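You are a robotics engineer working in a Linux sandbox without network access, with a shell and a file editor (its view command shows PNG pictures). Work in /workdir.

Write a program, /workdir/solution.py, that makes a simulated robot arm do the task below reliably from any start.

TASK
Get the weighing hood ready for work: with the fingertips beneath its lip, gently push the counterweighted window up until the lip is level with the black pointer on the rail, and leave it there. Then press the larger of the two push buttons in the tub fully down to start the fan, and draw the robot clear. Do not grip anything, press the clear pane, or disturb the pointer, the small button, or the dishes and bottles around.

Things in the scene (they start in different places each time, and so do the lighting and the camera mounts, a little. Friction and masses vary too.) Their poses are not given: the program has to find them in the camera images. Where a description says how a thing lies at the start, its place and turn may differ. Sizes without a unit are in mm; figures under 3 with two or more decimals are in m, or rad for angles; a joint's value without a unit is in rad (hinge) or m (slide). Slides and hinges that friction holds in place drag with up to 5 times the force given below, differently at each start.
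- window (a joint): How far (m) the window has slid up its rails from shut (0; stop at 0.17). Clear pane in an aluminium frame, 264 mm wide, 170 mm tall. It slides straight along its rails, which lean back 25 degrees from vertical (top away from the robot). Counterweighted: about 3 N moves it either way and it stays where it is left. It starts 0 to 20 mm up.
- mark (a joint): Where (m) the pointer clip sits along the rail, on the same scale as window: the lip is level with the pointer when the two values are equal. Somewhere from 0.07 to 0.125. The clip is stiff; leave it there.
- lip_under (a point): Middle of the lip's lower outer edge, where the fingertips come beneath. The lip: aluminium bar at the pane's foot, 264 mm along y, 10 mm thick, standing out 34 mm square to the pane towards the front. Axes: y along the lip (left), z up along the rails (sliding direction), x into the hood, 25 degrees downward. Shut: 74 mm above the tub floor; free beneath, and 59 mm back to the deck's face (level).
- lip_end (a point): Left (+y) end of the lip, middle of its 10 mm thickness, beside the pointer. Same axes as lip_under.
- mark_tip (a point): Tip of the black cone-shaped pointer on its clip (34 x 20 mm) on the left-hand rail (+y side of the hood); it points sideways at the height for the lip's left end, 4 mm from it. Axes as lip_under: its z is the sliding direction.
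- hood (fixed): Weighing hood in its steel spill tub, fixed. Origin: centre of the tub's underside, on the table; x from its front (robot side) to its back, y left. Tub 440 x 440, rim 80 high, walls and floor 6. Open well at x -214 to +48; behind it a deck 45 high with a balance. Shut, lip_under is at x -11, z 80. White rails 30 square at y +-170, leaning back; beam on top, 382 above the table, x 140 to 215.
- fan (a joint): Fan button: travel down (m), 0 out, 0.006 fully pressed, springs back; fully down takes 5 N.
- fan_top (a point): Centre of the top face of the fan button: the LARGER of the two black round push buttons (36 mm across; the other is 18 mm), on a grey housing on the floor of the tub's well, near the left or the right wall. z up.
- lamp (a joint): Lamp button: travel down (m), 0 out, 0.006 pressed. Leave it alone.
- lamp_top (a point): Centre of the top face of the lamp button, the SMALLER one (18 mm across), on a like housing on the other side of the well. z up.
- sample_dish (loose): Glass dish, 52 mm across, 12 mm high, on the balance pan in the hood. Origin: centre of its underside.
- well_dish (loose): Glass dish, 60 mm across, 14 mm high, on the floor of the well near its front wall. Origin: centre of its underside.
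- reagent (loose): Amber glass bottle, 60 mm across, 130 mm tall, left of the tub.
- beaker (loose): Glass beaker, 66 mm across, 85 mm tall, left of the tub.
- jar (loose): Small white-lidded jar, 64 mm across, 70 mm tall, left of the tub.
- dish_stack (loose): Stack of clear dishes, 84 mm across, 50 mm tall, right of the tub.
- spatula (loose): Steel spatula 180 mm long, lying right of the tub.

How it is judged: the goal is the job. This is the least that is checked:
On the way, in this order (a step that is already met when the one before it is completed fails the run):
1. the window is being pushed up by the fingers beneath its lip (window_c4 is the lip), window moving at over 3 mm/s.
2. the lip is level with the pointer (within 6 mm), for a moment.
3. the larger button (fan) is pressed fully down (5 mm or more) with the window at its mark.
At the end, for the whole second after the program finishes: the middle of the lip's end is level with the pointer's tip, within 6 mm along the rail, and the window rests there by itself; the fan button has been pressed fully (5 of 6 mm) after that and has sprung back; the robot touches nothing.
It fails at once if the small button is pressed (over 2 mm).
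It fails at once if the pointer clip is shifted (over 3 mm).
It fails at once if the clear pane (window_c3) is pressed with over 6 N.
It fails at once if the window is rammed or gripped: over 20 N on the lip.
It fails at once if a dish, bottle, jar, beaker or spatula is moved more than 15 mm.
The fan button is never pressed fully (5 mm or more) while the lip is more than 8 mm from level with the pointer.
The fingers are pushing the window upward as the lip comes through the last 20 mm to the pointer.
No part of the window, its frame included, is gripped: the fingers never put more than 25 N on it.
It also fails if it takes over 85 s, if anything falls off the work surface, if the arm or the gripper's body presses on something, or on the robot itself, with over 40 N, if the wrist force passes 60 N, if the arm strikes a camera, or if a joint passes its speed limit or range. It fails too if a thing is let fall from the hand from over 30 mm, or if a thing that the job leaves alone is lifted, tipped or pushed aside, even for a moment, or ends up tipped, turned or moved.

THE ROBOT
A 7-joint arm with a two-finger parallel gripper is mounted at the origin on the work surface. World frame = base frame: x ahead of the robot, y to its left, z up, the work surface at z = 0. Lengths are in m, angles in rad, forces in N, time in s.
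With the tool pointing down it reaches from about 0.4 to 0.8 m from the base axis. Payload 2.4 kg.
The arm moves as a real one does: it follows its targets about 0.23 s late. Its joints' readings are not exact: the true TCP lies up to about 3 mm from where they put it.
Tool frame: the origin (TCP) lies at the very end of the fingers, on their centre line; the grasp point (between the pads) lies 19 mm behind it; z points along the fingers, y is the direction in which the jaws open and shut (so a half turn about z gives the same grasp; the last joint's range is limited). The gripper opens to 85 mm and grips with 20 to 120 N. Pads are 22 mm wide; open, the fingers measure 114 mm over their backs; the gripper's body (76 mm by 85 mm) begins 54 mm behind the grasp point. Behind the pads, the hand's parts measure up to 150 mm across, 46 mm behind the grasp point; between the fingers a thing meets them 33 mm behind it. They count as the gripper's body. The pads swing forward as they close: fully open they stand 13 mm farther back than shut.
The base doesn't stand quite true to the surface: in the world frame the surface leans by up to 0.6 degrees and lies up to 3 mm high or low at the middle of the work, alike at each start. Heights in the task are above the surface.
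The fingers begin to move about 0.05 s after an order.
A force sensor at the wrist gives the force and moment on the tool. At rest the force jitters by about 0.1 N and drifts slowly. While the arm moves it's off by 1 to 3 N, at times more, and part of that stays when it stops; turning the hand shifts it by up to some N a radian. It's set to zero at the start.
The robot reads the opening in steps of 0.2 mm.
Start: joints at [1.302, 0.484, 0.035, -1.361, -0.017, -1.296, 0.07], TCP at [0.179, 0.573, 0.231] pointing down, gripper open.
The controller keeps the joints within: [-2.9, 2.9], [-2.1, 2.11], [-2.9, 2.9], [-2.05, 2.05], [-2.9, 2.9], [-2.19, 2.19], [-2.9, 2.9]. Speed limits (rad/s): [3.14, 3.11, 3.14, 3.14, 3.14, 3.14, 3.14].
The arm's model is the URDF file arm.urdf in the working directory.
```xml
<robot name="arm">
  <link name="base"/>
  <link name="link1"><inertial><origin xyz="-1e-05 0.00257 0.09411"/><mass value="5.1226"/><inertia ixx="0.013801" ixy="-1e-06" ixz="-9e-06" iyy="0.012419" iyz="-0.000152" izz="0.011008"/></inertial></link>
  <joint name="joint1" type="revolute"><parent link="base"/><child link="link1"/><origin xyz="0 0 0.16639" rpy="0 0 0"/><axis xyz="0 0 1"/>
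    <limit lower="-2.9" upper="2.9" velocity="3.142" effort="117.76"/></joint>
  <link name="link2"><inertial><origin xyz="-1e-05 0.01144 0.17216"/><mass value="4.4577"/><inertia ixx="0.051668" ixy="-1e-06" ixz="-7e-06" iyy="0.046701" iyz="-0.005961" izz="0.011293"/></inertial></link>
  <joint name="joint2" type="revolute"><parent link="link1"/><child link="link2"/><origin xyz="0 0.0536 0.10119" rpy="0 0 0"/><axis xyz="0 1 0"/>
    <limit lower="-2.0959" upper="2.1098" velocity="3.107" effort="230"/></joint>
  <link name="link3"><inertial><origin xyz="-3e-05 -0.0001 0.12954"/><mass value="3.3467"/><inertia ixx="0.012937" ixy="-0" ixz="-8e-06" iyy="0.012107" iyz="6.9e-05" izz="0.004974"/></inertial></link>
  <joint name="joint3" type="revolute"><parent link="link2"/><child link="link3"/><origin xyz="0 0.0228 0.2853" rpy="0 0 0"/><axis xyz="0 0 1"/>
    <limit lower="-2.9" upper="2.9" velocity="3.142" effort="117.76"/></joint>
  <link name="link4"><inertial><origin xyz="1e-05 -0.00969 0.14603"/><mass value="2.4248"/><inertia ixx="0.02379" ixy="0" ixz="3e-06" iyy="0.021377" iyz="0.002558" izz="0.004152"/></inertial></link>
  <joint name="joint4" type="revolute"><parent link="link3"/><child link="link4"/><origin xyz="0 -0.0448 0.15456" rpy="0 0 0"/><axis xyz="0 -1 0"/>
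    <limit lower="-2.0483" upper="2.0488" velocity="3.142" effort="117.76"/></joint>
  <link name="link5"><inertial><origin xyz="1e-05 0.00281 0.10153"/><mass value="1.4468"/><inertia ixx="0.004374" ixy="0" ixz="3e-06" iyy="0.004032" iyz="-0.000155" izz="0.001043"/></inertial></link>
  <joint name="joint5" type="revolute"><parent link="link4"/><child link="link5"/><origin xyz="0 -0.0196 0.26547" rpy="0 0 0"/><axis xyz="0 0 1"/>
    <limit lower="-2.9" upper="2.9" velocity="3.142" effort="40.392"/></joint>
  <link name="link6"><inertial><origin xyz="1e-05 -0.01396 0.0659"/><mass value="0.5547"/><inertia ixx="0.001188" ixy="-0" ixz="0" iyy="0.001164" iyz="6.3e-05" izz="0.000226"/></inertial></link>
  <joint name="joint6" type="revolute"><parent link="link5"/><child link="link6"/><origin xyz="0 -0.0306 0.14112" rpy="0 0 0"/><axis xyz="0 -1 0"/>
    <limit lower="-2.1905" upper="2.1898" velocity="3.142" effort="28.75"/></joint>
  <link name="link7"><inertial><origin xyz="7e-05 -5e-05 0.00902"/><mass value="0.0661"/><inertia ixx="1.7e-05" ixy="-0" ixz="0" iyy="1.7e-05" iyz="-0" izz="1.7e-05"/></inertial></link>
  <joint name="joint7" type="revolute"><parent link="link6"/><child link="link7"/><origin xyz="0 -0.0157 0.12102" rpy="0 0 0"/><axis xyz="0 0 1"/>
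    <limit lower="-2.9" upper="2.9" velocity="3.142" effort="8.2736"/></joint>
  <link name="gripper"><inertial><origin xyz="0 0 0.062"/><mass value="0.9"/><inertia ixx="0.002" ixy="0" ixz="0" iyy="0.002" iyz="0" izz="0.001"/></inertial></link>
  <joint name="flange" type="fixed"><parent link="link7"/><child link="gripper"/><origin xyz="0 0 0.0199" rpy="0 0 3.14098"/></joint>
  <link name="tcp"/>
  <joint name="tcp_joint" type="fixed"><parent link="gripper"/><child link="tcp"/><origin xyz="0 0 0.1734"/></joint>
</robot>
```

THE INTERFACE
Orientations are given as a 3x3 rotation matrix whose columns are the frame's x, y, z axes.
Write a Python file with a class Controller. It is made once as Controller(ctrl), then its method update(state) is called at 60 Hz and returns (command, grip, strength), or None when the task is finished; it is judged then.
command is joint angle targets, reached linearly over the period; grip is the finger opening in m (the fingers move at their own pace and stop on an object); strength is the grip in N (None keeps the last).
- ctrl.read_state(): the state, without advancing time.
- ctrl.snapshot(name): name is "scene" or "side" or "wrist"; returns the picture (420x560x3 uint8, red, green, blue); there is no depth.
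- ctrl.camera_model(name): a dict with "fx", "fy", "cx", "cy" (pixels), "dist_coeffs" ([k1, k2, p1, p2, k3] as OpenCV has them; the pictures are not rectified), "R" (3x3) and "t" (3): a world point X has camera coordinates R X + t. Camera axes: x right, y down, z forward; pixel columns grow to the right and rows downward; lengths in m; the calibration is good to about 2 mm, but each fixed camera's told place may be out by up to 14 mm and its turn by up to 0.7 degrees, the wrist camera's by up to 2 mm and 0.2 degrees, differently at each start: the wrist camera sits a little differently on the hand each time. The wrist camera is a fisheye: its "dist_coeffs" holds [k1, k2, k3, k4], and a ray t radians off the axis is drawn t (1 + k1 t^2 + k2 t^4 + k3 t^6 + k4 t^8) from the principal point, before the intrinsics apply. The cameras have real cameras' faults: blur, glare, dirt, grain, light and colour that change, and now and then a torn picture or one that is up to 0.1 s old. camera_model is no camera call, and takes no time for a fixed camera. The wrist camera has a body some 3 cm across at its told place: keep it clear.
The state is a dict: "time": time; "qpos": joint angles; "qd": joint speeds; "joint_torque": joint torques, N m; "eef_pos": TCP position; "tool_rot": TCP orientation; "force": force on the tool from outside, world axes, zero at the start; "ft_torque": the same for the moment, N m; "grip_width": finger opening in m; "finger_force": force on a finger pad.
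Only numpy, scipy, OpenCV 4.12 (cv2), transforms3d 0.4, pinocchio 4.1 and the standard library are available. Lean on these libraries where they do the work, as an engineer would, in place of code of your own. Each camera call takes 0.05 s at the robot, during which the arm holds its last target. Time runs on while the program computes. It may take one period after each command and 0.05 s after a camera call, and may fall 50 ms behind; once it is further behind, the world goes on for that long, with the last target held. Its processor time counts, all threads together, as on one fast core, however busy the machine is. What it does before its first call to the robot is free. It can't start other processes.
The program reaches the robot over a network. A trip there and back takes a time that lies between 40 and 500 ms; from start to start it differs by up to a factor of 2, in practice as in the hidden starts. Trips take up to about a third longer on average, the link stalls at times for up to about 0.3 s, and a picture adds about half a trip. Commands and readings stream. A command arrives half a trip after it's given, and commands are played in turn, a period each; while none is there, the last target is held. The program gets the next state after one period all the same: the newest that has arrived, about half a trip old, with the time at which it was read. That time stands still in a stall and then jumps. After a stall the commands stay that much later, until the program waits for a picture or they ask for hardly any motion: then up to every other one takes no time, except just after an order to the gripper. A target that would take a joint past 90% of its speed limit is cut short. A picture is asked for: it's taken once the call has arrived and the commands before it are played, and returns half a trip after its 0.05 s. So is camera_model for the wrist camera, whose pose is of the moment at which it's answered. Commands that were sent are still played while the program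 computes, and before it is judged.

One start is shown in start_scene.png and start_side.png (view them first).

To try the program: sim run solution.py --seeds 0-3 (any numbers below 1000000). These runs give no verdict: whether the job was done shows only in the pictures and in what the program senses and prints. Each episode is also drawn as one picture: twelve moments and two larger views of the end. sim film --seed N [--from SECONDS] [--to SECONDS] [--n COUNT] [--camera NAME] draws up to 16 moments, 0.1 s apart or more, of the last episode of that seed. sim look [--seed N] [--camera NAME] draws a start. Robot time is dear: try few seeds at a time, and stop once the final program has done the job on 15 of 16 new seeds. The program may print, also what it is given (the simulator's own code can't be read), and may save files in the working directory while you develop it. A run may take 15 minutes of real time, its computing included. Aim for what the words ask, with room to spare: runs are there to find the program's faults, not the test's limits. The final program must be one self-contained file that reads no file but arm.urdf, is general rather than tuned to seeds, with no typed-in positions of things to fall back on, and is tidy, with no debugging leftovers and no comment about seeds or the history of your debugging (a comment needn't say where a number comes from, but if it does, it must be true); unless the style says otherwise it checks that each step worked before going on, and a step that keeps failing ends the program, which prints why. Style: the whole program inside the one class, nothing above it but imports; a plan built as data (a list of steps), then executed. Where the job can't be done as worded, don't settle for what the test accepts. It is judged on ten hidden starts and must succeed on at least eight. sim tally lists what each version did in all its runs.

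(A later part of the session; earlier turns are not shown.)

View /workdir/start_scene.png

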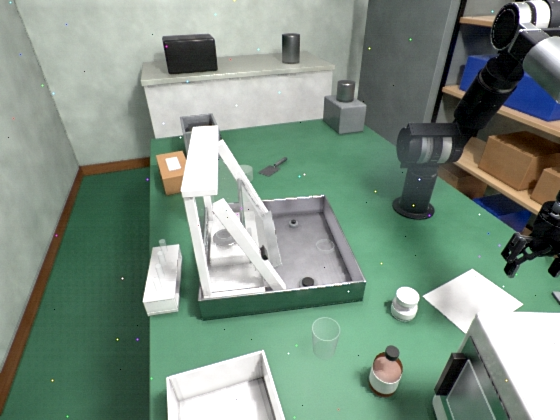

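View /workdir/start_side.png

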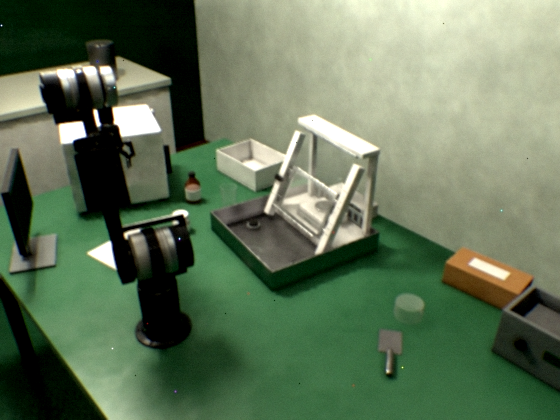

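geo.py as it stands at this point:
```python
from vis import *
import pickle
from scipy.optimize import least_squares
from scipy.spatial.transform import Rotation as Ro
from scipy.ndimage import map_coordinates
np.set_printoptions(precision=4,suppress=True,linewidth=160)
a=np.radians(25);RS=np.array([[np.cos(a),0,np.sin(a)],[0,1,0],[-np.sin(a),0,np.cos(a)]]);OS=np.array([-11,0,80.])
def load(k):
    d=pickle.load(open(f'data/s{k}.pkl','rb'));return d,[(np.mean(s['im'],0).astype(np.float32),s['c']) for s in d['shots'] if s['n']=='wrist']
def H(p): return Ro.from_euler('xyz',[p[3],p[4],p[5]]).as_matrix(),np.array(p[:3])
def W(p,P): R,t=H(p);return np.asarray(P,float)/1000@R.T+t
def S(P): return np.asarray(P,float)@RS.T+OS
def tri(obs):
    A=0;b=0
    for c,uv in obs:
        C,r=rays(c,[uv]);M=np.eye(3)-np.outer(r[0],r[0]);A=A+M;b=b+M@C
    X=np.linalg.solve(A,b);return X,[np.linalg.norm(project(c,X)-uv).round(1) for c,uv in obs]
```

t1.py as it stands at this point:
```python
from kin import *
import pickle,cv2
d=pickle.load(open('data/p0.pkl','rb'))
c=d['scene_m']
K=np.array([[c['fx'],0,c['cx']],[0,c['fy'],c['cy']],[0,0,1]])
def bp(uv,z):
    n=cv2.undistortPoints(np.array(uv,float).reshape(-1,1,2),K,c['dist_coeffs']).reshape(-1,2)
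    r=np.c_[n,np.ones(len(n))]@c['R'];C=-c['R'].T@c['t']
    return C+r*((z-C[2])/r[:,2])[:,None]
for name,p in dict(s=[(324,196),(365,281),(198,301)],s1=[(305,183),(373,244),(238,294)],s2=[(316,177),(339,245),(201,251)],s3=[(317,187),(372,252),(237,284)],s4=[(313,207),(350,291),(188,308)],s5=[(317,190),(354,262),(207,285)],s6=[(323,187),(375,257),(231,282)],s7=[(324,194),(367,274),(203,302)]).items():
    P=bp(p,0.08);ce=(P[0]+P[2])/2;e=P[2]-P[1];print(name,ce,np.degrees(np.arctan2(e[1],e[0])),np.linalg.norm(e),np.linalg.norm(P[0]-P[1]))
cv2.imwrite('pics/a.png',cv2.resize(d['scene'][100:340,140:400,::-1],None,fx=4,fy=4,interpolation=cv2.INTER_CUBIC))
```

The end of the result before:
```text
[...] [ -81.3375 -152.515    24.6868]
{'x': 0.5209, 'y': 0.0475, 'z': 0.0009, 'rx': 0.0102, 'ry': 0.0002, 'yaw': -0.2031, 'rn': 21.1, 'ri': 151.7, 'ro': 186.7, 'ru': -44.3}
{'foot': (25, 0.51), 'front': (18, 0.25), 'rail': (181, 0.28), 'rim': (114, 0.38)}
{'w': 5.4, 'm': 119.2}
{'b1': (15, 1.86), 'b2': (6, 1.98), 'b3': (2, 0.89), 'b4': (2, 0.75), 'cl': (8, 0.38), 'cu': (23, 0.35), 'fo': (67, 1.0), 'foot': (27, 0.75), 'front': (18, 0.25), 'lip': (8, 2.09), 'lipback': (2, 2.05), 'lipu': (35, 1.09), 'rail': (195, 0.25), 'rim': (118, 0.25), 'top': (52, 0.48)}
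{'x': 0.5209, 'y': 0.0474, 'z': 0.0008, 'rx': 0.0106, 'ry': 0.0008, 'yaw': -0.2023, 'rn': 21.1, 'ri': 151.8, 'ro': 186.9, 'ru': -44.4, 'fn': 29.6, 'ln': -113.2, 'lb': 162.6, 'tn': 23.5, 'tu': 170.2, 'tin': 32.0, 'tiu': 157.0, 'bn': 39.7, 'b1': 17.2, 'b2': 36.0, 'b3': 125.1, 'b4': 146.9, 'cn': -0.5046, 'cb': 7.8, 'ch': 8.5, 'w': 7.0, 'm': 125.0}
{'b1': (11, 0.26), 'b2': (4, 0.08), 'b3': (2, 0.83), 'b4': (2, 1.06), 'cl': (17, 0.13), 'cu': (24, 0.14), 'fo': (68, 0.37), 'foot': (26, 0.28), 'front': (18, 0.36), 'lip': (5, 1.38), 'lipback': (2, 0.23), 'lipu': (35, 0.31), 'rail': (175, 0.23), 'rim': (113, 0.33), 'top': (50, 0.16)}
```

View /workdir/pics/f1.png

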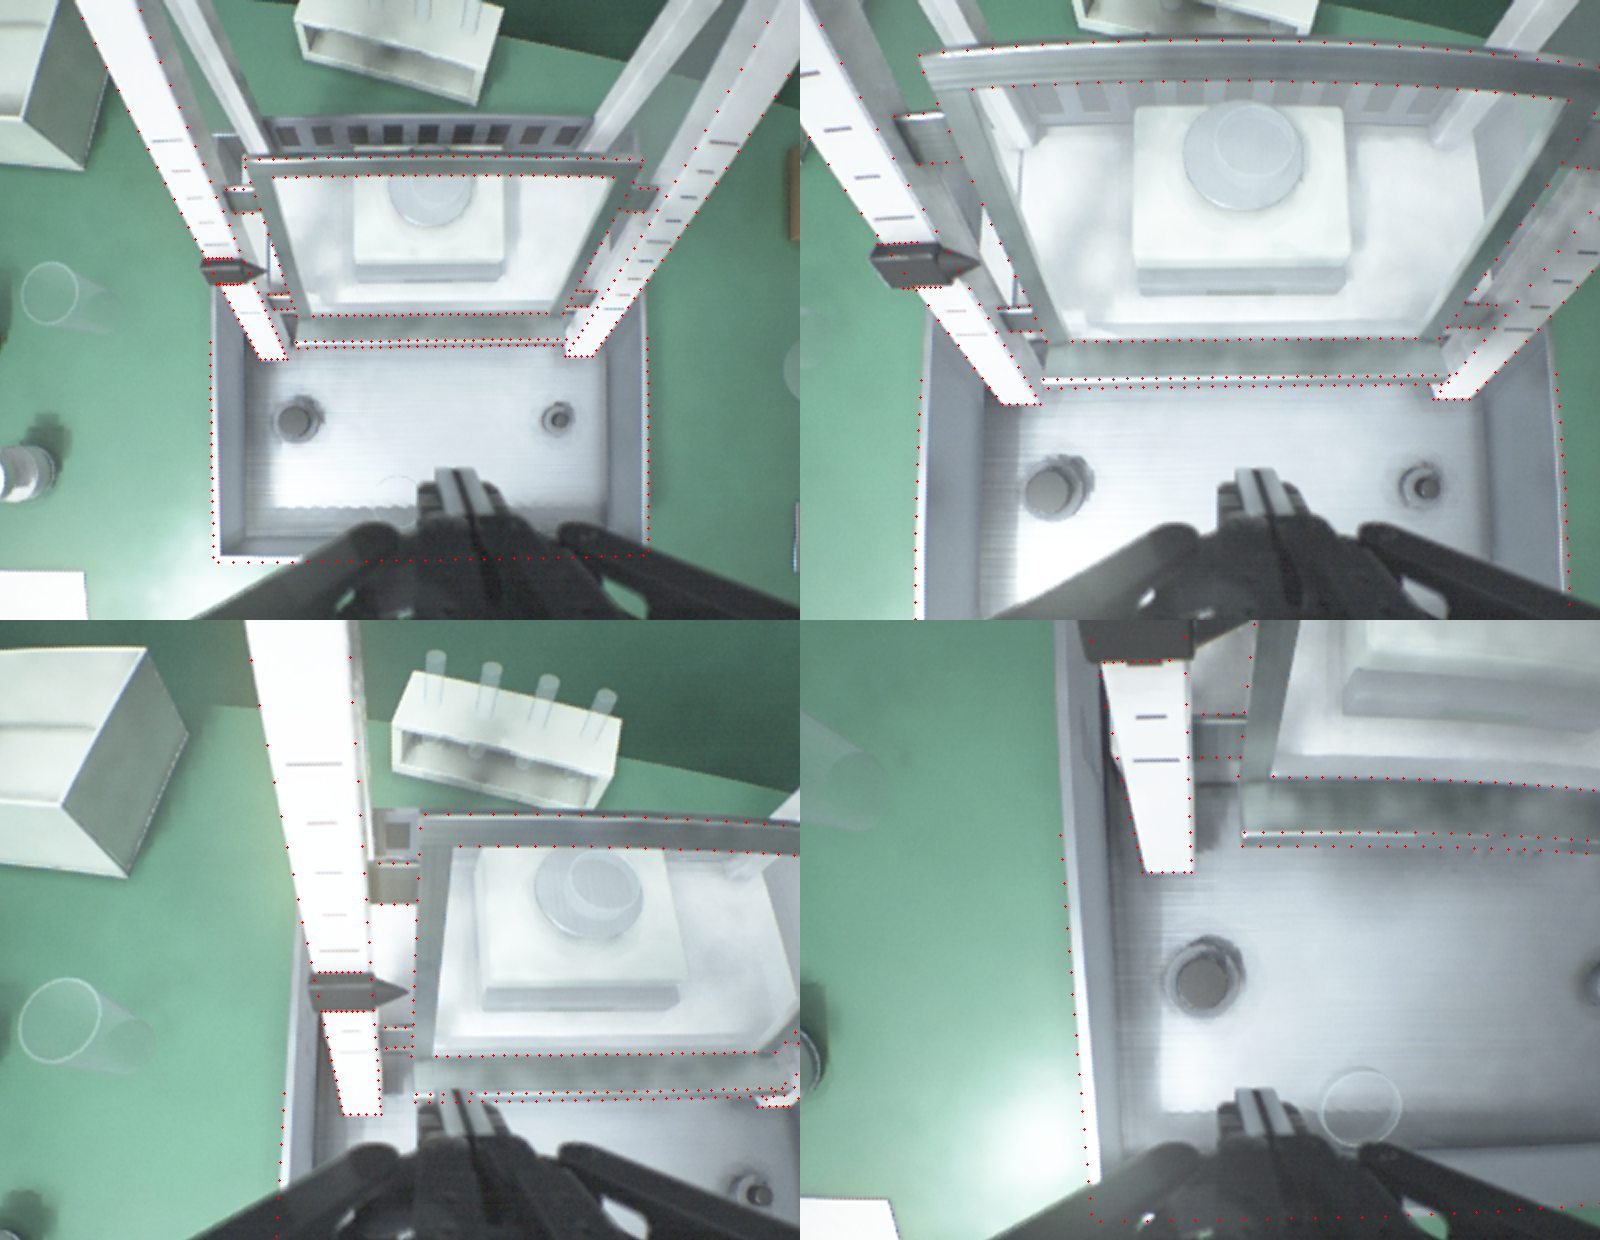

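```bash
cd /workdir && cat > solution.py <<'E'
import cv2
import numpy as np
import pinocchio as pin
from scipy.interpolate import interp1d
from scipy.ndimage import gaussian_filter1d, map_coordinates
from scipy.optimize import least_squares


class Controller:
    """Raises the hood's window to its pointer, then presses the fan button.

    Frames: the *hood* frame is the tub's. The *slide* frame sits at the lower outer edge of
    the shut lip, x into the hood, y along the lip, z up the rails. Lengths are in metres.
    """

    PERIOD = 1 / 60

    # Shape of the hood.
    LEAN = np.radians(25)
    SLIDE = pin.SE3(pin.rpy.rpyToMatrix(0, LEAN, 0), np.array([-0.011, 0, 0.080]))
    TUB_HALF, RIM_HEIGHT = 0.220, 0.080
    OUTLINES = ((RIM_HEIGHT, -TUB_HALF, TUB_HALF, TUB_HALF),  # height, front, back, half width
                (0.382, 0.140, 0.215, 0.190))
    RAIL_FACE, RAIL_FOOT, RAIL_INNER, RAIL_OUTER = 0.019, -0.043, 0.155, 0.185
    LIP_THICKNESS = 0.010
    POINTER_DEPTH, POINTER_TIP, POINTER_BASE, POINTER_RADIUS = 0.010, 0.136, 0.153, 0.007
    MARK_RANGE = (0.070, 0.125)
    BUTTON_HEIGHT, BUTTON_TRAVEL, FAN_RADIUS, LAMP_RADIUS = 0.023, 0.006, 0.018, 0.009

    # The arm and the shut hand.
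    JOINT_MARGIN = 0.04
    JOINT_SPEED = 0.9
    ELBOW_UP = np.array([0.5, 0.3, -0.5, -1.7, 0.3, -0.8, 0.0])
    ELBOW_OUT = np.array([0.9, 0.9, -1.0, -1.9, 1.4, -0.6, -1.0])
    PAD_HALF_WIDTH = 0.011
    HAND_OUTLINE = np.array([[0.013, -0.017, 0.002], [0.013, 0.017, 0.002],
                             [0.024, -0.072, -0.075], [0.024, 0.072, -0.075],
                             [-0.03, -0.07, -0.09], [-0.03, 0.07, -0.09]])

    # The push.
    REACH_UNDER = 0.018
    BACK_SLIP = 0.035
    ENTRY_GAP = 0.009
    STAND_OFF = 0.035

    def __init__(self, ctrl):
        self.ctrl = ctrl
        self.model = pin.buildModelFromUrdf("arm.urdf")
        self.data = self.model.createData()
        self.tcp = self.model.getFrameId("tcp")
        self.bounds = (self.model.lowerPositionLimit + self.JOINT_MARGIN,
                       self.model.upperPositionLimit - self.JOINT_MARGIN)
        self.state = ctrl.read_state()
        self.target = np.array(self.state["qpos"])
        self.stale_ticks = 0
        self.plan = [
            ("locate the hood", self.locate_hood, 2),
            ("survey the hood", self.survey_hood, 2),
            ("find the pointer", self.find_pointer, 2),
            ("find the buttons", self.find_buttons, 2),
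            ("reach beneath the lip", self.reach_beneath_lip, 1),
            ("raise the window", self.raise_window, 1),
            ("leave the window", self.leave_window, 1),
            ("aim at the fan button", self.aim_at_fan, 2),
            ("press the fan button", self.press_fan, 1),
            ("draw clear", self.draw_clear, 1),
        ]
        self.script = self.execute()

    def update(self, state):
        self.stale_ticks = self.stale_ticks + 1 if state["time"] == self.state["time"] else 0
        self.state = state
        command = next(self.script, None)
        return None if command is None else (command, 0.0, 20.0)

    def execute(self):
        for name, step, attempts in self.plan:
            for attempt in range(1, attempts + 1):
                try:
                    yield from step()
                    break
                except RuntimeError as fault:
                    print(f"Could not {name} (try {attempt} of {attempts}): {fault}")
            else:
                print(f"Stopping: failed to {name}.")
                return
        print("Done.")

    # ------------------------------------------------------------------ steps

    def locate_hood(self):
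        yield self.target
        views = [self.look("scene", 1), self.look("side", 1)]
        self.hood = self.match_outline(views, pin.SE3(np.eye(3), np.array([0.6, 0, 0])), 0.25, 36)

    def survey_hood(self):
        here = self.forward(self.target)
        here.translation[2] = max(here.translation[2], 0.40)
        yield from self.move(here, self.target)
        yield from self.swing(self.solve(self.tool_pose((-0.14, 0, 0.40), 88), self.ELBOW_UP))
        self.views = [self.look()]
        self.hood = self.match_outline(self.views, self.hood, 0.06, 6)
        self.fit_hood(self.views, (6, 4, 2), 0.004, 0.01)
        for place, pitch in (((-0.09, -0.03, 0.22), 75), ((-0.05, 0.10, 0.21), 65)):
            yield from self.move(self.tool_pose(place, pitch), self.ELBOW_UP)
            self.views.append(self.look())
        self.fit_hood(self.views, (6, 4, 2, 2), 0.004, 0.01)

    def find_pointer(self):
        yield self.target
        self.mark = self.measure_mark(self.views[-1])
        print("mark", [self.measure_mark(v) for v in self.views])

    def find_buttons(self):
        yield self.target
        found = {side: [self.find_disc(self.views[:2], (-0.10, side * 0.14), (0.08, 0.05), radius)
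                        for radius in (self.FAN_RADIUS, self.LAMP_RADIUS)] for side in (1, -1)}
        print(found)
        side = max(found, key=lambda s: found[s][0][1] + found[-s][1][1])
        self.fan = found[side][0][0]

    def reach_beneath_lip(self):
        for self.pitch in range(45, 74, 2):
            pose = self.push_pose(-self.ENTRY_GAP)
            self.push_posture = self.solve(pose, self.ELBOW_OUT)
            if self.pose_error(self.push_posture, pose).max() < 0.001:
                break
        else:
            raise RuntimeError("the lip is out of reach")
        print("pitch", self.pitch, self.push_posture)
        yield from self.move(self.push_pose(0.06, 0.06), self.push_posture)
        yield from self.move(self.push_pose(0.0, 0.028), self.push_posture, 0.08, 6)
        self.fit_hood([self.look()], (4, 2, 2), 0.002, 0.003)
        yield from self.move(self.push_pose(-self.ENTRY_GAP, 0.022), self.push_posture, 0.03, 5)
        yield from self.move(self.push_pose(-self.ENTRY_GAP), self.push_posture, 0.02, 5)

    def raise_window(self):
        for height in (0.04, self.mark - 0.012, self.mark - 0.001):
            yield from self.move(self.push_pose(height), self.push_posture, 0.015, 25)
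            view = self.look()
            print("mark", self.measure_mark(view), self.state["force"])

    def leave_window(self):
        yield from self.move(self.push_pose(self.mark - 0.010, 0.005), self.push_posture, 0.02)
        self.look()
        yield from self.move(self.push_pose(self.mark - 0.010, 0.05), self.push_posture, 0.06, 6)
        self.look()
        yield from self.move(self.tool_pose((-0.06, 0.09, 0.15), 75), self.ELBOW_UP)
        self.look()

    def aim_at_fan(self):
        yield from self.move(self.press_pose(0.10, 0.025), self.ELBOW_UP)
        self.fan, score = self.find_disc([self.look()], self.fan[:2], (0.012, 0.012), self.FAN_RADIUS)
        print("fan", self.fan, score)

    def press_fan(self):
        yield from self.move(self.press_pose(0.08), self.target)
        yield from self.move(self.press_pose(0.010), self.target, 0.05, 6)
        try:
            yield from self.move(self.press_pose(-0.012), self.target, 0.002, 8)
        except RuntimeError as fault:
            print(fault)
            yield from self.settle()
        print(self.state["force"])

    def draw_clear(self):
        yield from self.move(self.press_pose(0.010), self.target, 0.02)
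        yield from self.move(self.press_pose(0.18), self.target)

    # ------------------------------------------------------------------ hand poses

    def tool_pose(self, place, pitch, spin=0.0):
        """TCP at a place in the hood frame, fingers `pitch` degrees below level, camera on top."""
        turn = pin.rpy.rpyToMatrix(np.pi, np.radians(pitch - 90), 0)
        return self.hood * pin.SE3(turn @ pin.rpy.rpyToMatrix(0, 0, spin), np.array(place, float))

    def push_pose(self, height, back=0.0):
        """The pose whose pad sides carry the lip at `height`, drawn `back` out of the hood."""
        edge = self.SLIDE * np.array([-back, 0, height])
        reach = self.REACH_UNDER - self.BACK_SLIP * height
        offset = pin.SE3(np.eye(3), np.array([-self.PAD_HALF_WIDTH, 0, reach]))
        return self.tool_pose(edge, self.pitch) * offset

    def press_pose(self, height, aside=0.0):
        """Fingers down, `height` over the fan button, the jaws parallel to the nearby wall."""
        side = np.sign(self.fan[1])
        return self.tool_pose(self.fan + (0, side * aside, height), 90, side * np.pi / 2)

    # ------------------------------------------------------------------ motion

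    def forward(self, q):
        pin.framesForwardKinematics(self.model, self.data, q)
        return self.data.oMf[self.tcp].copy()

    def pose_error(self, q, pose):
        """Distance and angle between the TCP at `q` and `pose`."""
        gap = pose.actInv(self.forward(q))
        return np.array([np.linalg.norm(gap.translation), np.linalg.norm(pin.log3(gap.rotation))])

    def solve(self, pose, posture):
        """Joint angles for a pose, near a posture. Out of reach, the orientation gives way first."""
        turn_weight, posture_weight = 0.05, 0.0005

        def residual(q):
            now = self.forward(q)
            return np.r_[now.translation - pose.translation,
                         turn_weight * pin.log3(now.rotation @ pose.rotation.T),
                         posture_weight * (q - posture)]

        def jacobian(q):
            rows = pin.computeFrameJacobian(self.model, self.data, q, self.tcp,
                                            pin.LOCAL_WORLD_ALIGNED)
            return np.vstack([rows[:3], turn_weight * rows[3:], posture_weight * np.eye(7)])

        start = np.clip(posture, self.bounds[0] + 1e-6, self.bounds[1] - 1e-6)
        return least_squares(residual, start, jacobian, self.bounds, gtol=1e-12, max_nfev=100).x

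    def line(self, pose, posture):
        """Joint waypoints of a straight move from the present target."""
        start, goal = self.forward(self.target), self.solve(pose, posture)
        distance, angle = self.pose_error(goal, pose)
        if distance > 0.003 or angle > 0.2:
            raise RuntimeError("the pose is out of reach")
        end = self.forward(goal)
        turn = pin.log3(start.rotation.T @ end.rotation)
        count = int(np.linalg.norm(end.translation - start.translation) / 0.012
                    + np.abs(goal - self.target).max() / 0.2) + 2
        return np.array([
            self.solve(pin.SE3(start.rotation @ pin.exp3(turn * t),
                               start.translation * (1 - t) + end.translation * t),
                       self.target * (1 - t) + goal * t) for t in np.linspace(0, 1, count)])

    def move(self, pose, posture, speed=0.2, force_limit=12.0):
        yield from self.follow(self.line(pose, posture), speed, force_limit)

    def swing(self, goal):
        yield from self.follow(np.linspace(self.target, goal, 10), 0.45, 15.0)

    def follow(self, waypoints, speed, force_limit):
        """Runs through joint waypoints with eased ends, and waits for the arm to arrive."""
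        places = np.array([self.forward(q).translation for q in waypoints])
        legs = np.maximum(np.linalg.norm(np.diff(places, axis=0), axis=1) / speed,
                          np.abs(np.diff(waypoints, axis=0)).max(axis=1) / self.JOINT_SPEED)
        times = np.r_[0, np.cumsum(legs + 1e-6)]
        ease = np.hanning(30)
        ticks = int(times[-1] / self.PERIOD) + 1
        progress = np.cumsum(np.convolve(np.ones(ticks), ease))
        rest = np.array(self.state["force"])
        for q in interp1d(times, waypoints, axis=0)(times[-1] * (progress / progress[-1])):
            force = np.linalg.norm(self.state["force"] - rest)
            if force > force_limit:
                raise RuntimeError(f"the hand met {force:.1f} N")
            self.target = q
            yield q
        yield from self.settle()

    def settle(self):
        calm = 0
        for _ in range(120):
            yield self.target
            still = (np.abs(self.state["qd"]).max() < 0.012
                     and np.abs(self.state["qpos"] - self.target).max() < 0.005)
            calm = calm + 1 if still and not self.stale_ticks else 0 if not still else calm
            if calm >= 6:
                return

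    # ------------------------------------------------------------------ pictures

    def look(self, name="wrist", count=3):
        """A camera's model with its picture (the median of a few) and the hand's shadow mask."""
        frames = [self.ctrl.snapshot(name) for _ in range(count)]
        view = dict(self.ctrl.camera_model(name))
        view["picture"] = np.median(frames, axis=0).astype(np.float32)
        view["hidden"] = np.ones(frames[0].shape[:2], np.uint8)
        view["hidden"][4:-4, 4:-4] = 0
        if name == "wrist":
            hand = self.project(view, self.place(self.forward(self.target), self.HAND_OUTLINE))
            cv2.fillConvexPoly(view["hidden"], cv2.convexHull(hand.astype(np.int32)), 1)
        return view

    @staticmethod
    def place(frame, points):
        return points @ frame.rotation.T + frame.translation

    @staticmethod
    def project(view, points):
        local = (points.reshape(-1, 3) @ view["R"].T + view["t"])[:, None]
        matrix = np.array([[view["fx"], 0, view["cx"]], [0, view["fy"], view["cy"]], [0, 0, 1]])
        lens = np.asarray(view["dist_coeffs"], float)
        model = cv2.fisheye if len(lens) == 4 else cv2
        pixels = model.projectPoints(local, np.zeros(3), np.zeros(3), matrix, lens)[0][:, 0]
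        pixels[local[:, 0, 2] < 0.01] = -100
        return np.clip(pixels, -1e4, 1e4).reshape(points.shape[:-1] + (2,))

    @staticmethod
    def sample(view, pixels, channel):
        """One colour channel at the pixels; NaN off the picture and behind the hand."""
        where = [pixels[..., 1], pixels[..., 0]]
        values = map_coordinates(view["picture"][..., channel], where, order=1)
        return np.where(map_coordinates(view["hidden"], where, order=0, cval=1), np.nan, values)

    def plan_view(self, view, frame, centre, half_size, step):
        """The picture as it lies on a level plane of `frame`; rows run along x, columns along y."""
        x, y = (np.arange(-round(half / step), round(half / step) + 1) * step for half in half_size)
        grid = np.stack(np.meshgrid(x, y, [0.0], indexing="ij"), axis=-1)[:, :, 0] + centre
        pixels = self.project(view, self.place(frame, grid))
        return np.stack([self.sample(view, pixels, channel) for channel in range(3)], axis=-1)

    def match_outline(self, views, guess, span, turn_degrees):
        """The level hood pose near `guess` that best lays the rim and the beam on straight edges."""
        step = 0.004
        reach = round((self.TUB_HALF + 0.008) / step)
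        half = (reach + round(span / step)) * step
        planes = [(np.log(self.plan_view(view, guess, (0, 0, height), (half, half), step) + 20), box)
                  for view in views for height, *box in self.OUTLINES]
        size = planes[0][0].shape[:2]
        middle = size[0] // 2
        results = []
        for degrees in np.arange(-turn_degrees, turn_degrees + 0.1, 1.5):
            spin = cv2.getRotationMatrix2D((middle, middle), -degrees, 1)
            score = 0
            for plane, box in planes:
                turned = cv2.warpAffine(plane, spin, size, borderValue=(np.nan,) * 3)
                across = np.nan_to_num(np.linalg.norm(cv2.Sobel(turned, -1, 0, 1), axis=2)
                                       - np.linalg.norm(cv2.Sobel(turned, -1, 1, 0), axis=2))
                front, back, side = (round(value / step) for value in box)
                ends, sides = np.zeros((2, 2 * reach + 1, 2 * reach + 1), np.float32)
                ends[[reach + front, reach + back], reach - side:reach + side] = 1
                sides[reach + front:reach + back, [reach - side, reach + side]] = 1
                for edges, template in ((across, ends), (-across, sides)):
                    edges = cv2.GaussianBlur(np.clip(edges, 0, 1), (0, 0), 1.0)
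                    score = score + cv2.matchTemplate(edges, template, cv2.TM_CCORR)
            cell = np.unravel_index(score.argmax(), score.shape)
            results.append((score.max(), np.radians(degrees), (np.array(cell) + reach - middle) * step))
        best, yaw, shift = max(results, key=lambda result: result[0])
        turn = pin.rpy.rpyToMatrix(0, 0, yaw)
        hood = guess * pin.SE3(turn, turn @ np.r_[shift, 0])
        print("outline", best, np.median([r[0] for r in results]), hood.translation, pin.rpy.matrixToRpy(hood.rotation))
        return hood

    def edge_contrast(self, view, points, directions, offsets, channel):
        """Rise in brightness towards the left of edges, at pixel offsets to their left.

        Returns the rises, the edge points' pixels and the unit normals in the picture.
        """
        pixels = self.project(view, points)
        along = self.project(view, points + 0.001 * directions) - pixels
        along /= np.linalg.norm(along, axis=-1, keepdims=True) + 1e-9
        left = along[..., ::-1] * (1, -1)
        centres = pixels[..., None, :] + offsets[:, None] * left[..., None, :]
        rise = sum(side * self.sample(view, centres + (0.8 * side * left + shift * along)[..., None, :], channel)
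                   for side in (1, -1) for shift in (-1.5, 0, 1.5)) / 3
        return rise, pixels, left

    @staticmethod
    def along_edges(edges, count):
        """Evenly spaced points, and their directions, on edges given as (start, end)."""
        start, end = np.array(edges, float).transpose(1, 0, 2)[:, :, None]
        points = start + (end - start) * np.linspace(0, 1, count)[:, None]
        directions = (end - start) / np.linalg.norm(end - start, axis=-1, keepdims=True)
        return points, np.broadcast_to(directions, points.shape)

    def hood_edges(self):
        """Points on the rim's and the rails' edges, each edge with its bright side on the left."""
        half, rim = self.TUB_HALF, self.RIM_HEIGHT
        corners = [(0, half, rim), (-half, half, rim), (-half, -half, rim), (0, -half, rim)]
        long_edges, feet = list(zip(corners, corners[1:])), []
        for left, right in ((self.RAIL_OUTER, self.RAIL_INNER), (-self.RAIL_INNER, -self.RAIL_OUTER)):
            corners = self.place(self.SLIDE, np.array([
                (self.RAIL_FACE, y, z) for y, z in
                ((left, 0.25), (left, self.RAIL_FOOT), (right, self.RAIL_FOOT), (right, 0.25))]))
            long_edges += [corners[:2], corners[2:]]
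            feet.append(corners[1:3])
        parts = zip(self.along_edges(long_edges, 40), self.along_edges(feet, 8))
        return [np.vstack([part[:, 1:-1].reshape(-1, 3) for part in pair]) for pair in parts]

    def fit_hood(self, views, search_pixels, trust_shift, trust_turn):
        """Pulls the hood's pose onto the edges in the pictures, in ever narrower searches."""
        points, directions = self.hood_edges()
        start, change = self.hood, np.zeros(6)
        trust = np.repeat([trust_shift, trust_turn], 3)
        for reach in search_pixels:
            hood = start * pin.exp6(change)
            offsets = np.arange(-reach, reach + 0.1, 0.2)
            matches, visible = [], 0
            for view in views:
                rise, pixels, left = self.edge_contrast(
                    view, self.place(hood, points), directions @ hood.rotation.T, offsets, 0)
                seen = np.isfinite(rise).all(axis=1)
                peak = np.nan_to_num(rise).argmax(axis=1)
                good = seen & (np.nan_to_num(rise).max(axis=1) > 8) & (peak > 0) & (peak < len(offsets) - 1)
                visible += seen.sum()
                if good.any():
                    matches.append((view, points[good], (pixels + offsets[peak, None] * left)[good], left[good]))

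            def residual(x):
                hood = start * pin.exp6(x)
                return np.concatenate([((self.project(view, self.place(hood, model)) - found) * left).sum(axis=1)
                                       for view, model, found, left in matches] + [x / trust])

            fit = least_squares(residual, change, loss="soft_l1", f_scale=reach / 5, x_scale=trust)
            change = fit.x
        self.hood = start * pin.exp6(change)
        print("fit", change.round(4), (np.abs(fit.fun) < 1).sum(), visible, self.hood.translation, pin.rpy.matrixToRpy(self.hood.rotation))

    def slide_scan(self, view, edges, heights, count, channel):
        """Mean contrast of each slide-frame edge when moved up the rails by each height."""
        slide = self.hood * self.SLIDE
        points, directions = self.along_edges(edges, count)
        points = points + heights[:, None, None, None] * np.array([0, 0, 1.0])
        rise = self.edge_contrast(view, self.place(slide, points), directions @ slide.rotation.T,
                                  np.zeros(1), channel)[0]
        return np.nan_to_num(rise[..., 0]).mean(axis=-1)

    def measure_mark(self, view):
        """The pointer's place on the window's scale, from the two flanks of its dark cone."""
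        tip = np.array([self.POINTER_DEPTH, self.POINTER_TIP, self.LIP_THICKNESS / 2])
        base = tip + (0, self.POINTER_BASE - self.POINTER_TIP, 0)
        heights = np.arange(self.MARK_RANGE[0] - 0.01, self.MARK_RANGE[1] + 0.01, 0.00025)
        camera = (self.hood * self.SLIDE).actInv(-view["R"].T @ view["t"])
        sight = tip + (0, 0, heights.mean()) - camera
        flank = np.cross(sight, (0, 1, 0))
        flank *= self.POINTER_RADIUS / np.linalg.norm(flank)
        rise = self.slide_scan(view, [(base + flank, tip), (tip, base - flank)], heights, 10, 1)
        score = gaussian_filter1d(np.sqrt(np.clip(rise, 0, None).prod(axis=1)), 2)
        print("cone", score.max())
        return heights[score.argmax()]

    def find_disc(self, views, centre, span, radius):
        """Place (hood frame) and score, up to 1, of the best dark disc of a radius at button height."""
        step = 0.001
        reach = round(radius / step) + 2
        rows, columns = np.mgrid[-reach:reach + 1, -reach:reach + 1]
        distance = np.hypot(rows, columns) + 1e-9
        ring = np.exp(-0.5 * (distance - radius / step) ** 2)
        centre = np.r_[centre, self.BUTTON_HEIGHT]
        score = 0
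        for view in views:
            plane = self.plan_view(view, self.hood, centre, np.add(span, reach * step), step).mean(axis=2)
            slopes = np.nan_to_num(np.gradient(plane))
            slopes /= np.hypot(*slopes) + 2.0
            for slope, outward in zip(slopes, (rows, columns)):
                template = (ring * outward / distance / ring.sum()).astype(np.float32)
                score = score + cv2.matchTemplate(slope, template, cv2.TM_CCORR) / len(views)
        cell = np.array(np.unravel_index(score.argmax(), score.shape))
        return centre + np.r_[(cell - np.array(score.shape) // 2) * step, 0], float(score.max())
E
cat > devtail.py <<'E'


import pickle, glob
np.set_printoptions(precision=4, suppress=True, linewidth=160)
Base = Controller
class Controller(Base):
    def __init__(s, ctrl):
        s.log=[]; s.shots=[]; s.stage=''
        super().__init__(ctrl)
        def wrap(name,f):
            def g(*a):
                s.stage=name; print('%.1f'%s.state['time'],name)
                yield from f(*a)
            return g
        s.plan=[(p[0],wrap(p[0],p[1]))+tuple(p[2:]) for p in s.plan]
    def info(s):
        return {k:(v.homogeneous if isinstance(v,pin.SE3) else v) for k,v in vars(s).items() if k in('hood','mark','pitch','fan','stage','target','height','window')}
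    def look(s,*a,**k):
        v=super().look(*a,**k); s.shots.append(dict(s.info(),view=dict(v,picture=v['picture'].astype(np.uint8)),t=s.state['time'],q=s.state['qpos'],force=s.state['force'])); return v
    def update(s,st):
        try: r=super().update(st)
        except Exception:
            import traceback; print(traceback.format_exc()); r=None
        s.log.append((st['time'],np.array(st['qpos']),np.array(st['force']),s.target.copy(),s.stage,np.array(st['qd'])))
        if r is None:
            fn='data/r%d.pkl'%len(glob.glob('data/r*.pkl')); print(fn)
            pickle.dump(dict(shots=s.shots,log=s.log,end=s.info()),open(fn,'wb'))
        return r
E
cat > off.py <<'E'
import pickle,numpy as np,cv2,pinocchio as pin,time
from solution import Controller
np.set_printoptions(precision=4, suppress=True, linewidth=160)
Q0=np.array([1.302, 0.484, 0.035, -1.361, -0.017, -1.296, 0.07])
class Fake:
    def read_state(s):return dict(time=0,qpos=Q0,qd=np.zeros(7),force=np.zeros(3))
def make():return Controller(Fake())
def oldviews(k):
    d=pickle.load(open(f'data/s{k}.pkl','rb'));c=make();V=[]
    for s in d['shots']:
        it=iter(s['im']);c.ctrl.snapshot=lambda n:next(it);c.ctrl.camera_model=lambda n:s['c'];c.target=s['q']
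        V.append(c.look(s['n'],len(s['im'])))
    return c,V
E
cat > t8.py <<'E'
from off import *
for k in(0,1):
    c,V=oldviews(k);t=time.time()
    c.hood=c.match_outline(V[:2], pin.SE3(np.eye(3), np.array([0.6, 0, 0])), 0.25, 36);print(time.time()-t)
    c.hood=c.match_outline(V[2:3],c.hood,.06,6)
    c.fit_hood(V[2:3],(6,4,2),.004,.01);c.fit_hood(V[2:5],(6,4,2,2),.004,.01);print(time.time()-t)
    print([c.measure_mark(v) for v in V[2:5]])
    c.views=V[2:5];list(c.find_buttons());print(time.time()-t)
    v=V[3];cv2.imwrite('pics/a.png',v['picture'][...,::-1]*(1-.4*v['hidden'][...,None]*np.array([1,0,0])))
    # dry run of the motion
    c.look=lambda *a:V[3];c.fit_hood=lambda *a:None;c.match_outline=lambda *a:c.hood;c.measure_mark=lambda v:.1;fd=c.fan.copy();c.find_disc=lambda *a:(fd,1);c.target=Q0
    n=0;q=Q0;mx=0
    while (r:=c.update(dict(time=n/60,qpos=c.target,qd=np.zeros(7),force=np.zeros(3)))):
        n+=1;mx=max(mx,abs(r[0]-q).max()*60);q=r[0]
        if n%45==0:T=c.hood.actInv(c.forward(q));print(n/60,T.translation,T.rotation[:,2],q.round(2)) if k==0 else 0
    print(n/60,mx,time.time()-t)
E
python3 t8.py
```

View /workdir/pics/a.png

```text
outline 653.0204 349.5624 [0.5139 0.0404 0.    ] [ 0.      0.     -0.1833]
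0.6953287124633789
outline 136.84688 120.31503 [0.5312 0.0449 0.    ] [ 0.      0.     -0.2094]
fit [-0.0121  0.0001  0.0002  0.0107  0.003   0.0077] 138 225 [0.5194 0.0474 0.0002] [ 0.0107  0.003  -0.2017]
fit [ 0.0019  0.0009  0.0005  0.002  -0.0046 -0.0015] 306 587 [0.5214 0.0479 0.0007] [ 0.0127 -0.0016 -0.2033]
0.8322005271911621
cone 61.0615
cone 22.143366
cone 54.521965
[np.float64(0.11925000000000005), np.float64(0.12075000000000005), np.float64(0.12075000000000005)]
{1: [(array([-0.084,  0.153,  0.023]), 0.5214661955833435), (array([-0.08 ,  0.133,  0.023]), 0.3581928014755249)], -1: [(array([-0.08 , -0.156,  0.023]), 0.5024893283843994), (array([-0.08 , -0.16 ,  0.023]), 0.6452103853225708)]}
0.8934948444366455
0.75 [-0.441   0.4491  0.3233] [-0.0015 -0.0118 -0.9999] [ 1.29  0.44  0.06 -1.18 -0.03 -1.52  0.08]
1.5 [-0.4408  0.45    0.3943] [-0.0015 -0.0118 -0.9999] [ 1.27  0.44  0.09 -1.   -0.04 -1.7   0.08]
2.25 [-0.2441  0.3     0.413 ] [ 0.0534 -0.0199 -0.9984] [ 1.02  0.26 -0.1  -1.23 -0.03 -1.64  0.26]
3.0 [-0.1397  0.0108  0.4015] [ 0.0365 -0.0027 -0.9993] [ 0.68  0.   -0.37 -1.55 -0.01 -1.55  0.49]
3.75 [-0.1299 -0.0061  0.3637] [ 0.0805  0.0001 -0.9968] [ 0.77 -0.01 -0.47 -1.65 -0.03 -1.42  0.5 ]
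4.5 [-0.0921 -0.0287  0.2276] [ 0.2492  0.0002 -0.9685] [ 1.07  0.15 -0.85 -1.94  0.02 -0.87  0.43]
5.25 [-0.0807  0.0002  0.2177] [ 0.2975  0.0001 -0.9547] [ 1.14  0.22 -0.88 -1.94  0.04 -0.79  0.48]
6.0 [-0.05  0.1   0.21] [ 0.4224  0.0001 -0.9064] [ 1.29  0.42 -0.91 -1.86  0.11 -0.66  0.62]
mark [0.1, 0.1, 0.1]
{1: [(array([-0.084,  0.153,  0.023]), 1), (array([-0.084,  0.153,  0.023]), 1)], -1: [(array([-0.084,  0.153,  0.023]), 1), (array([-0.084,  0.153,  0.023]), 1)]}
pitch 59 [ 1.0749  0.9898 -1.1514 -2.0083  1.6141 -0.5636 -0.8191]
6.75 [-0.0478  0.0742  0.1919] [ 0.4463  0.     -0.8949] [ 1.36  0.57 -1.1  -1.89  0.43 -0.6   0.33]
7.5 [-0.0434  0.0243  0.1573] [ 0.4928  0.     -0.8702] [ 1.32  0.84 -1.33 -1.96  1.1  -0.64 -0.31]
8.25 [-0.0413  0.      0.1404] [ 0.5151  0.0001 -0.8572] [ 1.26  0.98 -1.42 -2.01  1.39 -0.74 -0.59]
9.0 [-0.0379  0.0001  0.0938] [ 0.4908 -0.0139 -0.8711] [ 1.19  1.18 -1.44 -2.01  1.6  -0.87 -0.7 ]
9.75 [-0.0362  0.0002  0.0707] [ 0.481  -0.0195 -0.8765] [ 1.17  1.24 -1.42 -2.01  1.66 -0.89 -0.72]
10.5 [-0.0344  0.0002  0.0598] [ 0.4797 -0.0207 -0.8772] [ 1.16  1.26 -1.4  -2.01  1.69 -0.89 -0.74]
11.25 [-0.0271 -0.0002  0.0562] [ 0.4927 -0.0132 -0.8701] [ 1.14  1.16 -1.32 -2.01  1.66 -0.77 -0.76]
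12.0 [-0.015  -0.      0.0505] [ 0.5145 -0.0003 -0.8575] [ 1.08  1.   -1.16 -2.01  1.62 -0.58 -0.82]
12.75 [-0.0134  0.      0.0536] [ 0.515   0.0001 -0.8572] [ 1.08  1.   -1.17 -2.    1.61 -0.58 -0.81]
13.5 [-0.009   0.      0.0639] [ 0.5151  0.0001 -0.8572] [ 1.08  1.   -1.19 -1.99  1.57 -0.6  -0.78]
14.25 [-0.0045  0.      0.0742] [ 0.5151  0.0002 -0.8571] [ 1.09  1.   -1.21 -1.97  1.54 -0.62 -0.74]
15.0 [-0.0001  0.      0.0845] [ 0.5151  0.0001 -0.8571] [ 1.09  1.   -1.23 -1.96  1.51 -0.64 -0.71]
15.75 [0.0044 0.     0.0948] [ 0.5151  0.0001 -0.8571] [ 1.09  0.99 -1.25 -1.94  1.47 -0.66 -0.68]
mark 0.1 [0. 0. 0.]
16.5 [0.0055 0.     0.0973] [ 0.5151  0.0001 -0.8571] [ 1.09  0.99 -1.26 -1.94  1.47 -0.66 -0.68]
17.25 [0.0099 0.     0.1075] [ 0.5151  0.0001 -0.8571] [ 1.09  0.99 -1.28 -1.92  1.44 -0.68 -0.65]
18.0 [0.0143 0.     0.1178] [ 0.5151  0.0002 -0.8571] [ 1.09  1.   -1.3  -1.9   1.42 -0.71 -0.63]
18.75 [0.0188 0.     0.1281] [ 0.5151  0.0002 -0.8571] [ 1.09  1.   -1.32 -1.88  1.4  -0.73 -0.61]
19.5 [0.0232 0.     0.1384] [ 0.5151  0.0002 -0.8571] [ 1.09  1.   -1.34 -1.86  1.38 -0.75 -0.59]
mark 0.1 [0. 0. 0.]
20.25 [0.0246 0.     0.1416] [ 0.5151  0.0001 -0.8571] [ 1.09  1.   -1.35 -1.86  1.37 -0.76 -0.59]
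21.0 [0.0285 0.     0.1508] [ 0.5151  0.0001 -0.8571] [ 1.08  1.   -1.37 -1.84  1.35 -0.78 -0.57]
mark 0.1 [0. 0. 0.]
21.75 [0.0269 0.     0.15  ] [ 0.5151  0.0001 -0.8571] [ 1.09  1.   -1.37 -1.84  1.36 -0.78 -0.58]
22.5 [ 0.0207 -0.      0.1453] [ 0.5151  0.0001 -0.8571] [ 1.1   0.99 -1.36 -1.86  1.37 -0.77 -0.58]
23.25 [-0.0072  0.      0.1583] [ 0.5151  0.     -0.8571] [ 1.18  0.99 -1.43 -1.91  1.35 -0.79 -0.56]
24.0 [-0.0204  0.0007  0.1641] [ 0.513   0.     -0.8584] [ 1.22  0.98 -1.45 -1.94  1.33 -0.8  -0.55]
24.75 [-0.0401  0.0447  0.1569] [ 0.3903 -0.0001 -0.9207] [ 1.23  0.69 -1.14 -1.88  0.74 -0.66 -0.01]
25.5 [-0.0598  0.0893  0.15  ] [ 0.2604  0.0001 -0.9655] [ 0.99  0.43 -0.65 -1.86  0.17 -0.71  0.5 ]
26.25 [-0.0634  0.1025  0.1462] [ 0.2273 -0.0255 -0.9735] [ 1.01  0.48 -0.67 -1.81  0.21 -0.77  0.72]
27.0 [-0.0751  0.1452  0.133 ] [ 0.0935 -0.0502 -0.9944] [ 1.04  0.64 -0.74 -1.64  0.4  -0.98  1.39]
27.75 [-0.084  0.178  0.123] [-0.      0.0002 -1.    ] [ 1.03  0.74 -0.79 -1.54  0.58 -1.1   1.88]
fan [-0.084  0.153  0.023] 1
28.5 [-0.084  0.153  0.103] [-0. -0. -1.] [ 1.    0.74 -0.78 -1.6   0.59 -1.04  1.82]
29.25 [-0.084   0.153   0.0845] [-0. -0. -1.] [ 0.99  0.76 -0.76 -1.62  0.61 -1.01  1.81]
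30.0 [-0.084   0.153   0.0474] [-0. -0. -1.] [ 0.97  0.8  -0.72 -1.64  0.64 -0.94  1.78]
30.75 [-0.084  0.153  0.033] [-0. -0. -1.] [ 0.96  0.82 -0.71 -1.65  0.66 -0.91  1.77]
31.5 [-0.084   0.153   0.0318] [-0. -0. -1.] [ 0.96  0.82 -0.71 -1.65  0.66 -0.91  1.77]
32.25 [-0.084   0.153   0.0303] [-0. -0. -1.] [ 0.96  0.83 -0.71 -1.65  0.66 -0.91  1.77]
33.0 [-0.084   0.153   0.0288] [-0. -0. -1.] [ 0.96  0.83 -0.7  -1.65  0.66 -0.91  1.76]
33.75 [-0.084   0.153   0.0273] [-0. -0. -1.] [ 0.95  0.83 -0.7  -1.65  0.66 -0.9   1.76]
34.5 [-0.084   0.153   0.0258] [-0. -0. -1.] [ 0.95  0.83 -0.7  -1.65  0.67 -0.9   1.76]
35.25 [-0.084   0.153   0.0243] [-0. -0. -1.] [ 0.95  0.83 -0.7  -1.65  0.67 -0.9   1.76]
36.0 [-0.084   0.153   0.0228] [-0. -0. -1.] [ 0.95  0.84 -0.7  -1.65  0.67 -0.89  1.76]
36.75 [-0.084   0.153   0.0213] [-0. -0. -1.] [ 0.95  0.84 -0.69 -1.66  0.67 -0.89  1.76]
37.5 [-0.084   0.153   0.0198] [-0. -0. -1.] [ 0.95  0.84 -0.69 -1.66  0.67 -0.89  1.76]
38.25 [-0.084   0.153   0.0183] [-0. -0. -1.] [ 0.95  0.84 -0.69 -1.66  0.67 -0.89  1.76]
39.0 [-0.084   0.153   0.0168] [-0. -0. -1.] [ 0.95  0.84 -0.69 -1.66  0.68 -0.88  1.75]
39.75 [-0.084   0.153   0.0153] [-0. -0. -1.] [ 0.95  0.85 -0.69 -1.66  0.68 -0.88  1.75]
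40.5 [-0.084   0.153   0.0138] [-0. -0. -1.] [ 0.94  0.85 -0.69 -1.66  0.68 -0.88  1.75]
41.25 [-0.084   0.153   0.0123] [-0. -0. -1.] [ 0.94  0.85 -0.68 -1.66  0.68 -0.88  1.75]
42.0 [-0.084  0.153  0.011] [-0. -0. -1.] [ 0.94  0.85 -0.68 -1.66  0.68 -0.87  1.75]
[0. 0. 0.]
42.75 [-0.084   0.153   0.0165] [ 0.  0. -1.] [ 0.95  0.84 -0.69 -1.66  0.68 -0.88  1.75]
43.5 [-0.084   0.153   0.0313] [ 0.  0. -1.] [ 0.96  0.82 -0.71 -1.65  0.66 -0.91  1.77]
44.25 [-0.084   0.153   0.0522] [ 0.  0. -1.] [ 0.97  0.8  -0.73 -1.64  0.64 -0.95  1.78]
45.0 [-0.084   0.153   0.1933] [ 0.  0. -1.] [ 1.04  0.64 -0.86 -1.51  0.52 -1.22  1.88]
Done.
45.36666666666667 0.8970722953328147 1.23716139793396
outline 501.02298 315.07193 [0.5547 0.005  0.    ] [ 0.     -0.      0.1571]
0.6993682384490967
outline 167.43703 156.9265 [0.5364 0.0183 0.    ] [ 0.     -0.      0.1571]
fit [ 0.0047  0.0026 -0.0015  0.0036  0.0029  0.0046] 58 207 [ 0.5406  0.0216 -0.0015] [0.0036 0.0029 0.1617]
fit [ 0.0005  0.0004 -0.0004  0.0054 -0.0029  0.0004] 144 525 [ 0.5411  0.0221 -0.0019] [ 0.0089 -0.      0.162 ]
0.839686393737793
cone 0.0483094
cone 4.6242347
cone 51.123158
[np.float64(0.13325000000000006), np.float64(0.12325000000000005), np.float64(0.13075000000000006)]
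{1: [(array([-0.051,  0.15 ,  0.023]), 0.5236895680427551), (array([-0.036,  0.133,  0.023]), 0.4372257888317108)], -1: [(array([-0.048, -0.148,  0.023]), 0.48075199127197266), (array([-0.051, -0.153,  0.023]), 0.45965149998664856)]}
0.8991363048553467
mark [0.1, 0.1, 0.1]
{1: [(array([-0.051,  0.15 ,  0.023]), 1), (array([-0.051,  0.15 ,  0.023]), 1)], -1: [(array([-0.051,  0.15 ,  0.023]), 1), (array([-0.051,  0.15 ,  0.023]), 1)]}
pitch 57 [ 0.7754  0.935  -1.0976 -2.0083  1.8145 -0.8033 -1.5567]
mark 0.1 [0. 0. 0.]
mark 0.1 [0. 0. 0.]
mark 0.1 [0. 0. 0.]
fan [-0.051  0.15   0.023] 1
[0. 0. 0.]
Done.
46.21666666666667 0.8954352692569323 1.2693779468536377
[ WARN:0@1.416] global loadsave.cpp:1063 imwrite_ Unsupported depth image for selected encoder is fallbacked to CV_8U.
```

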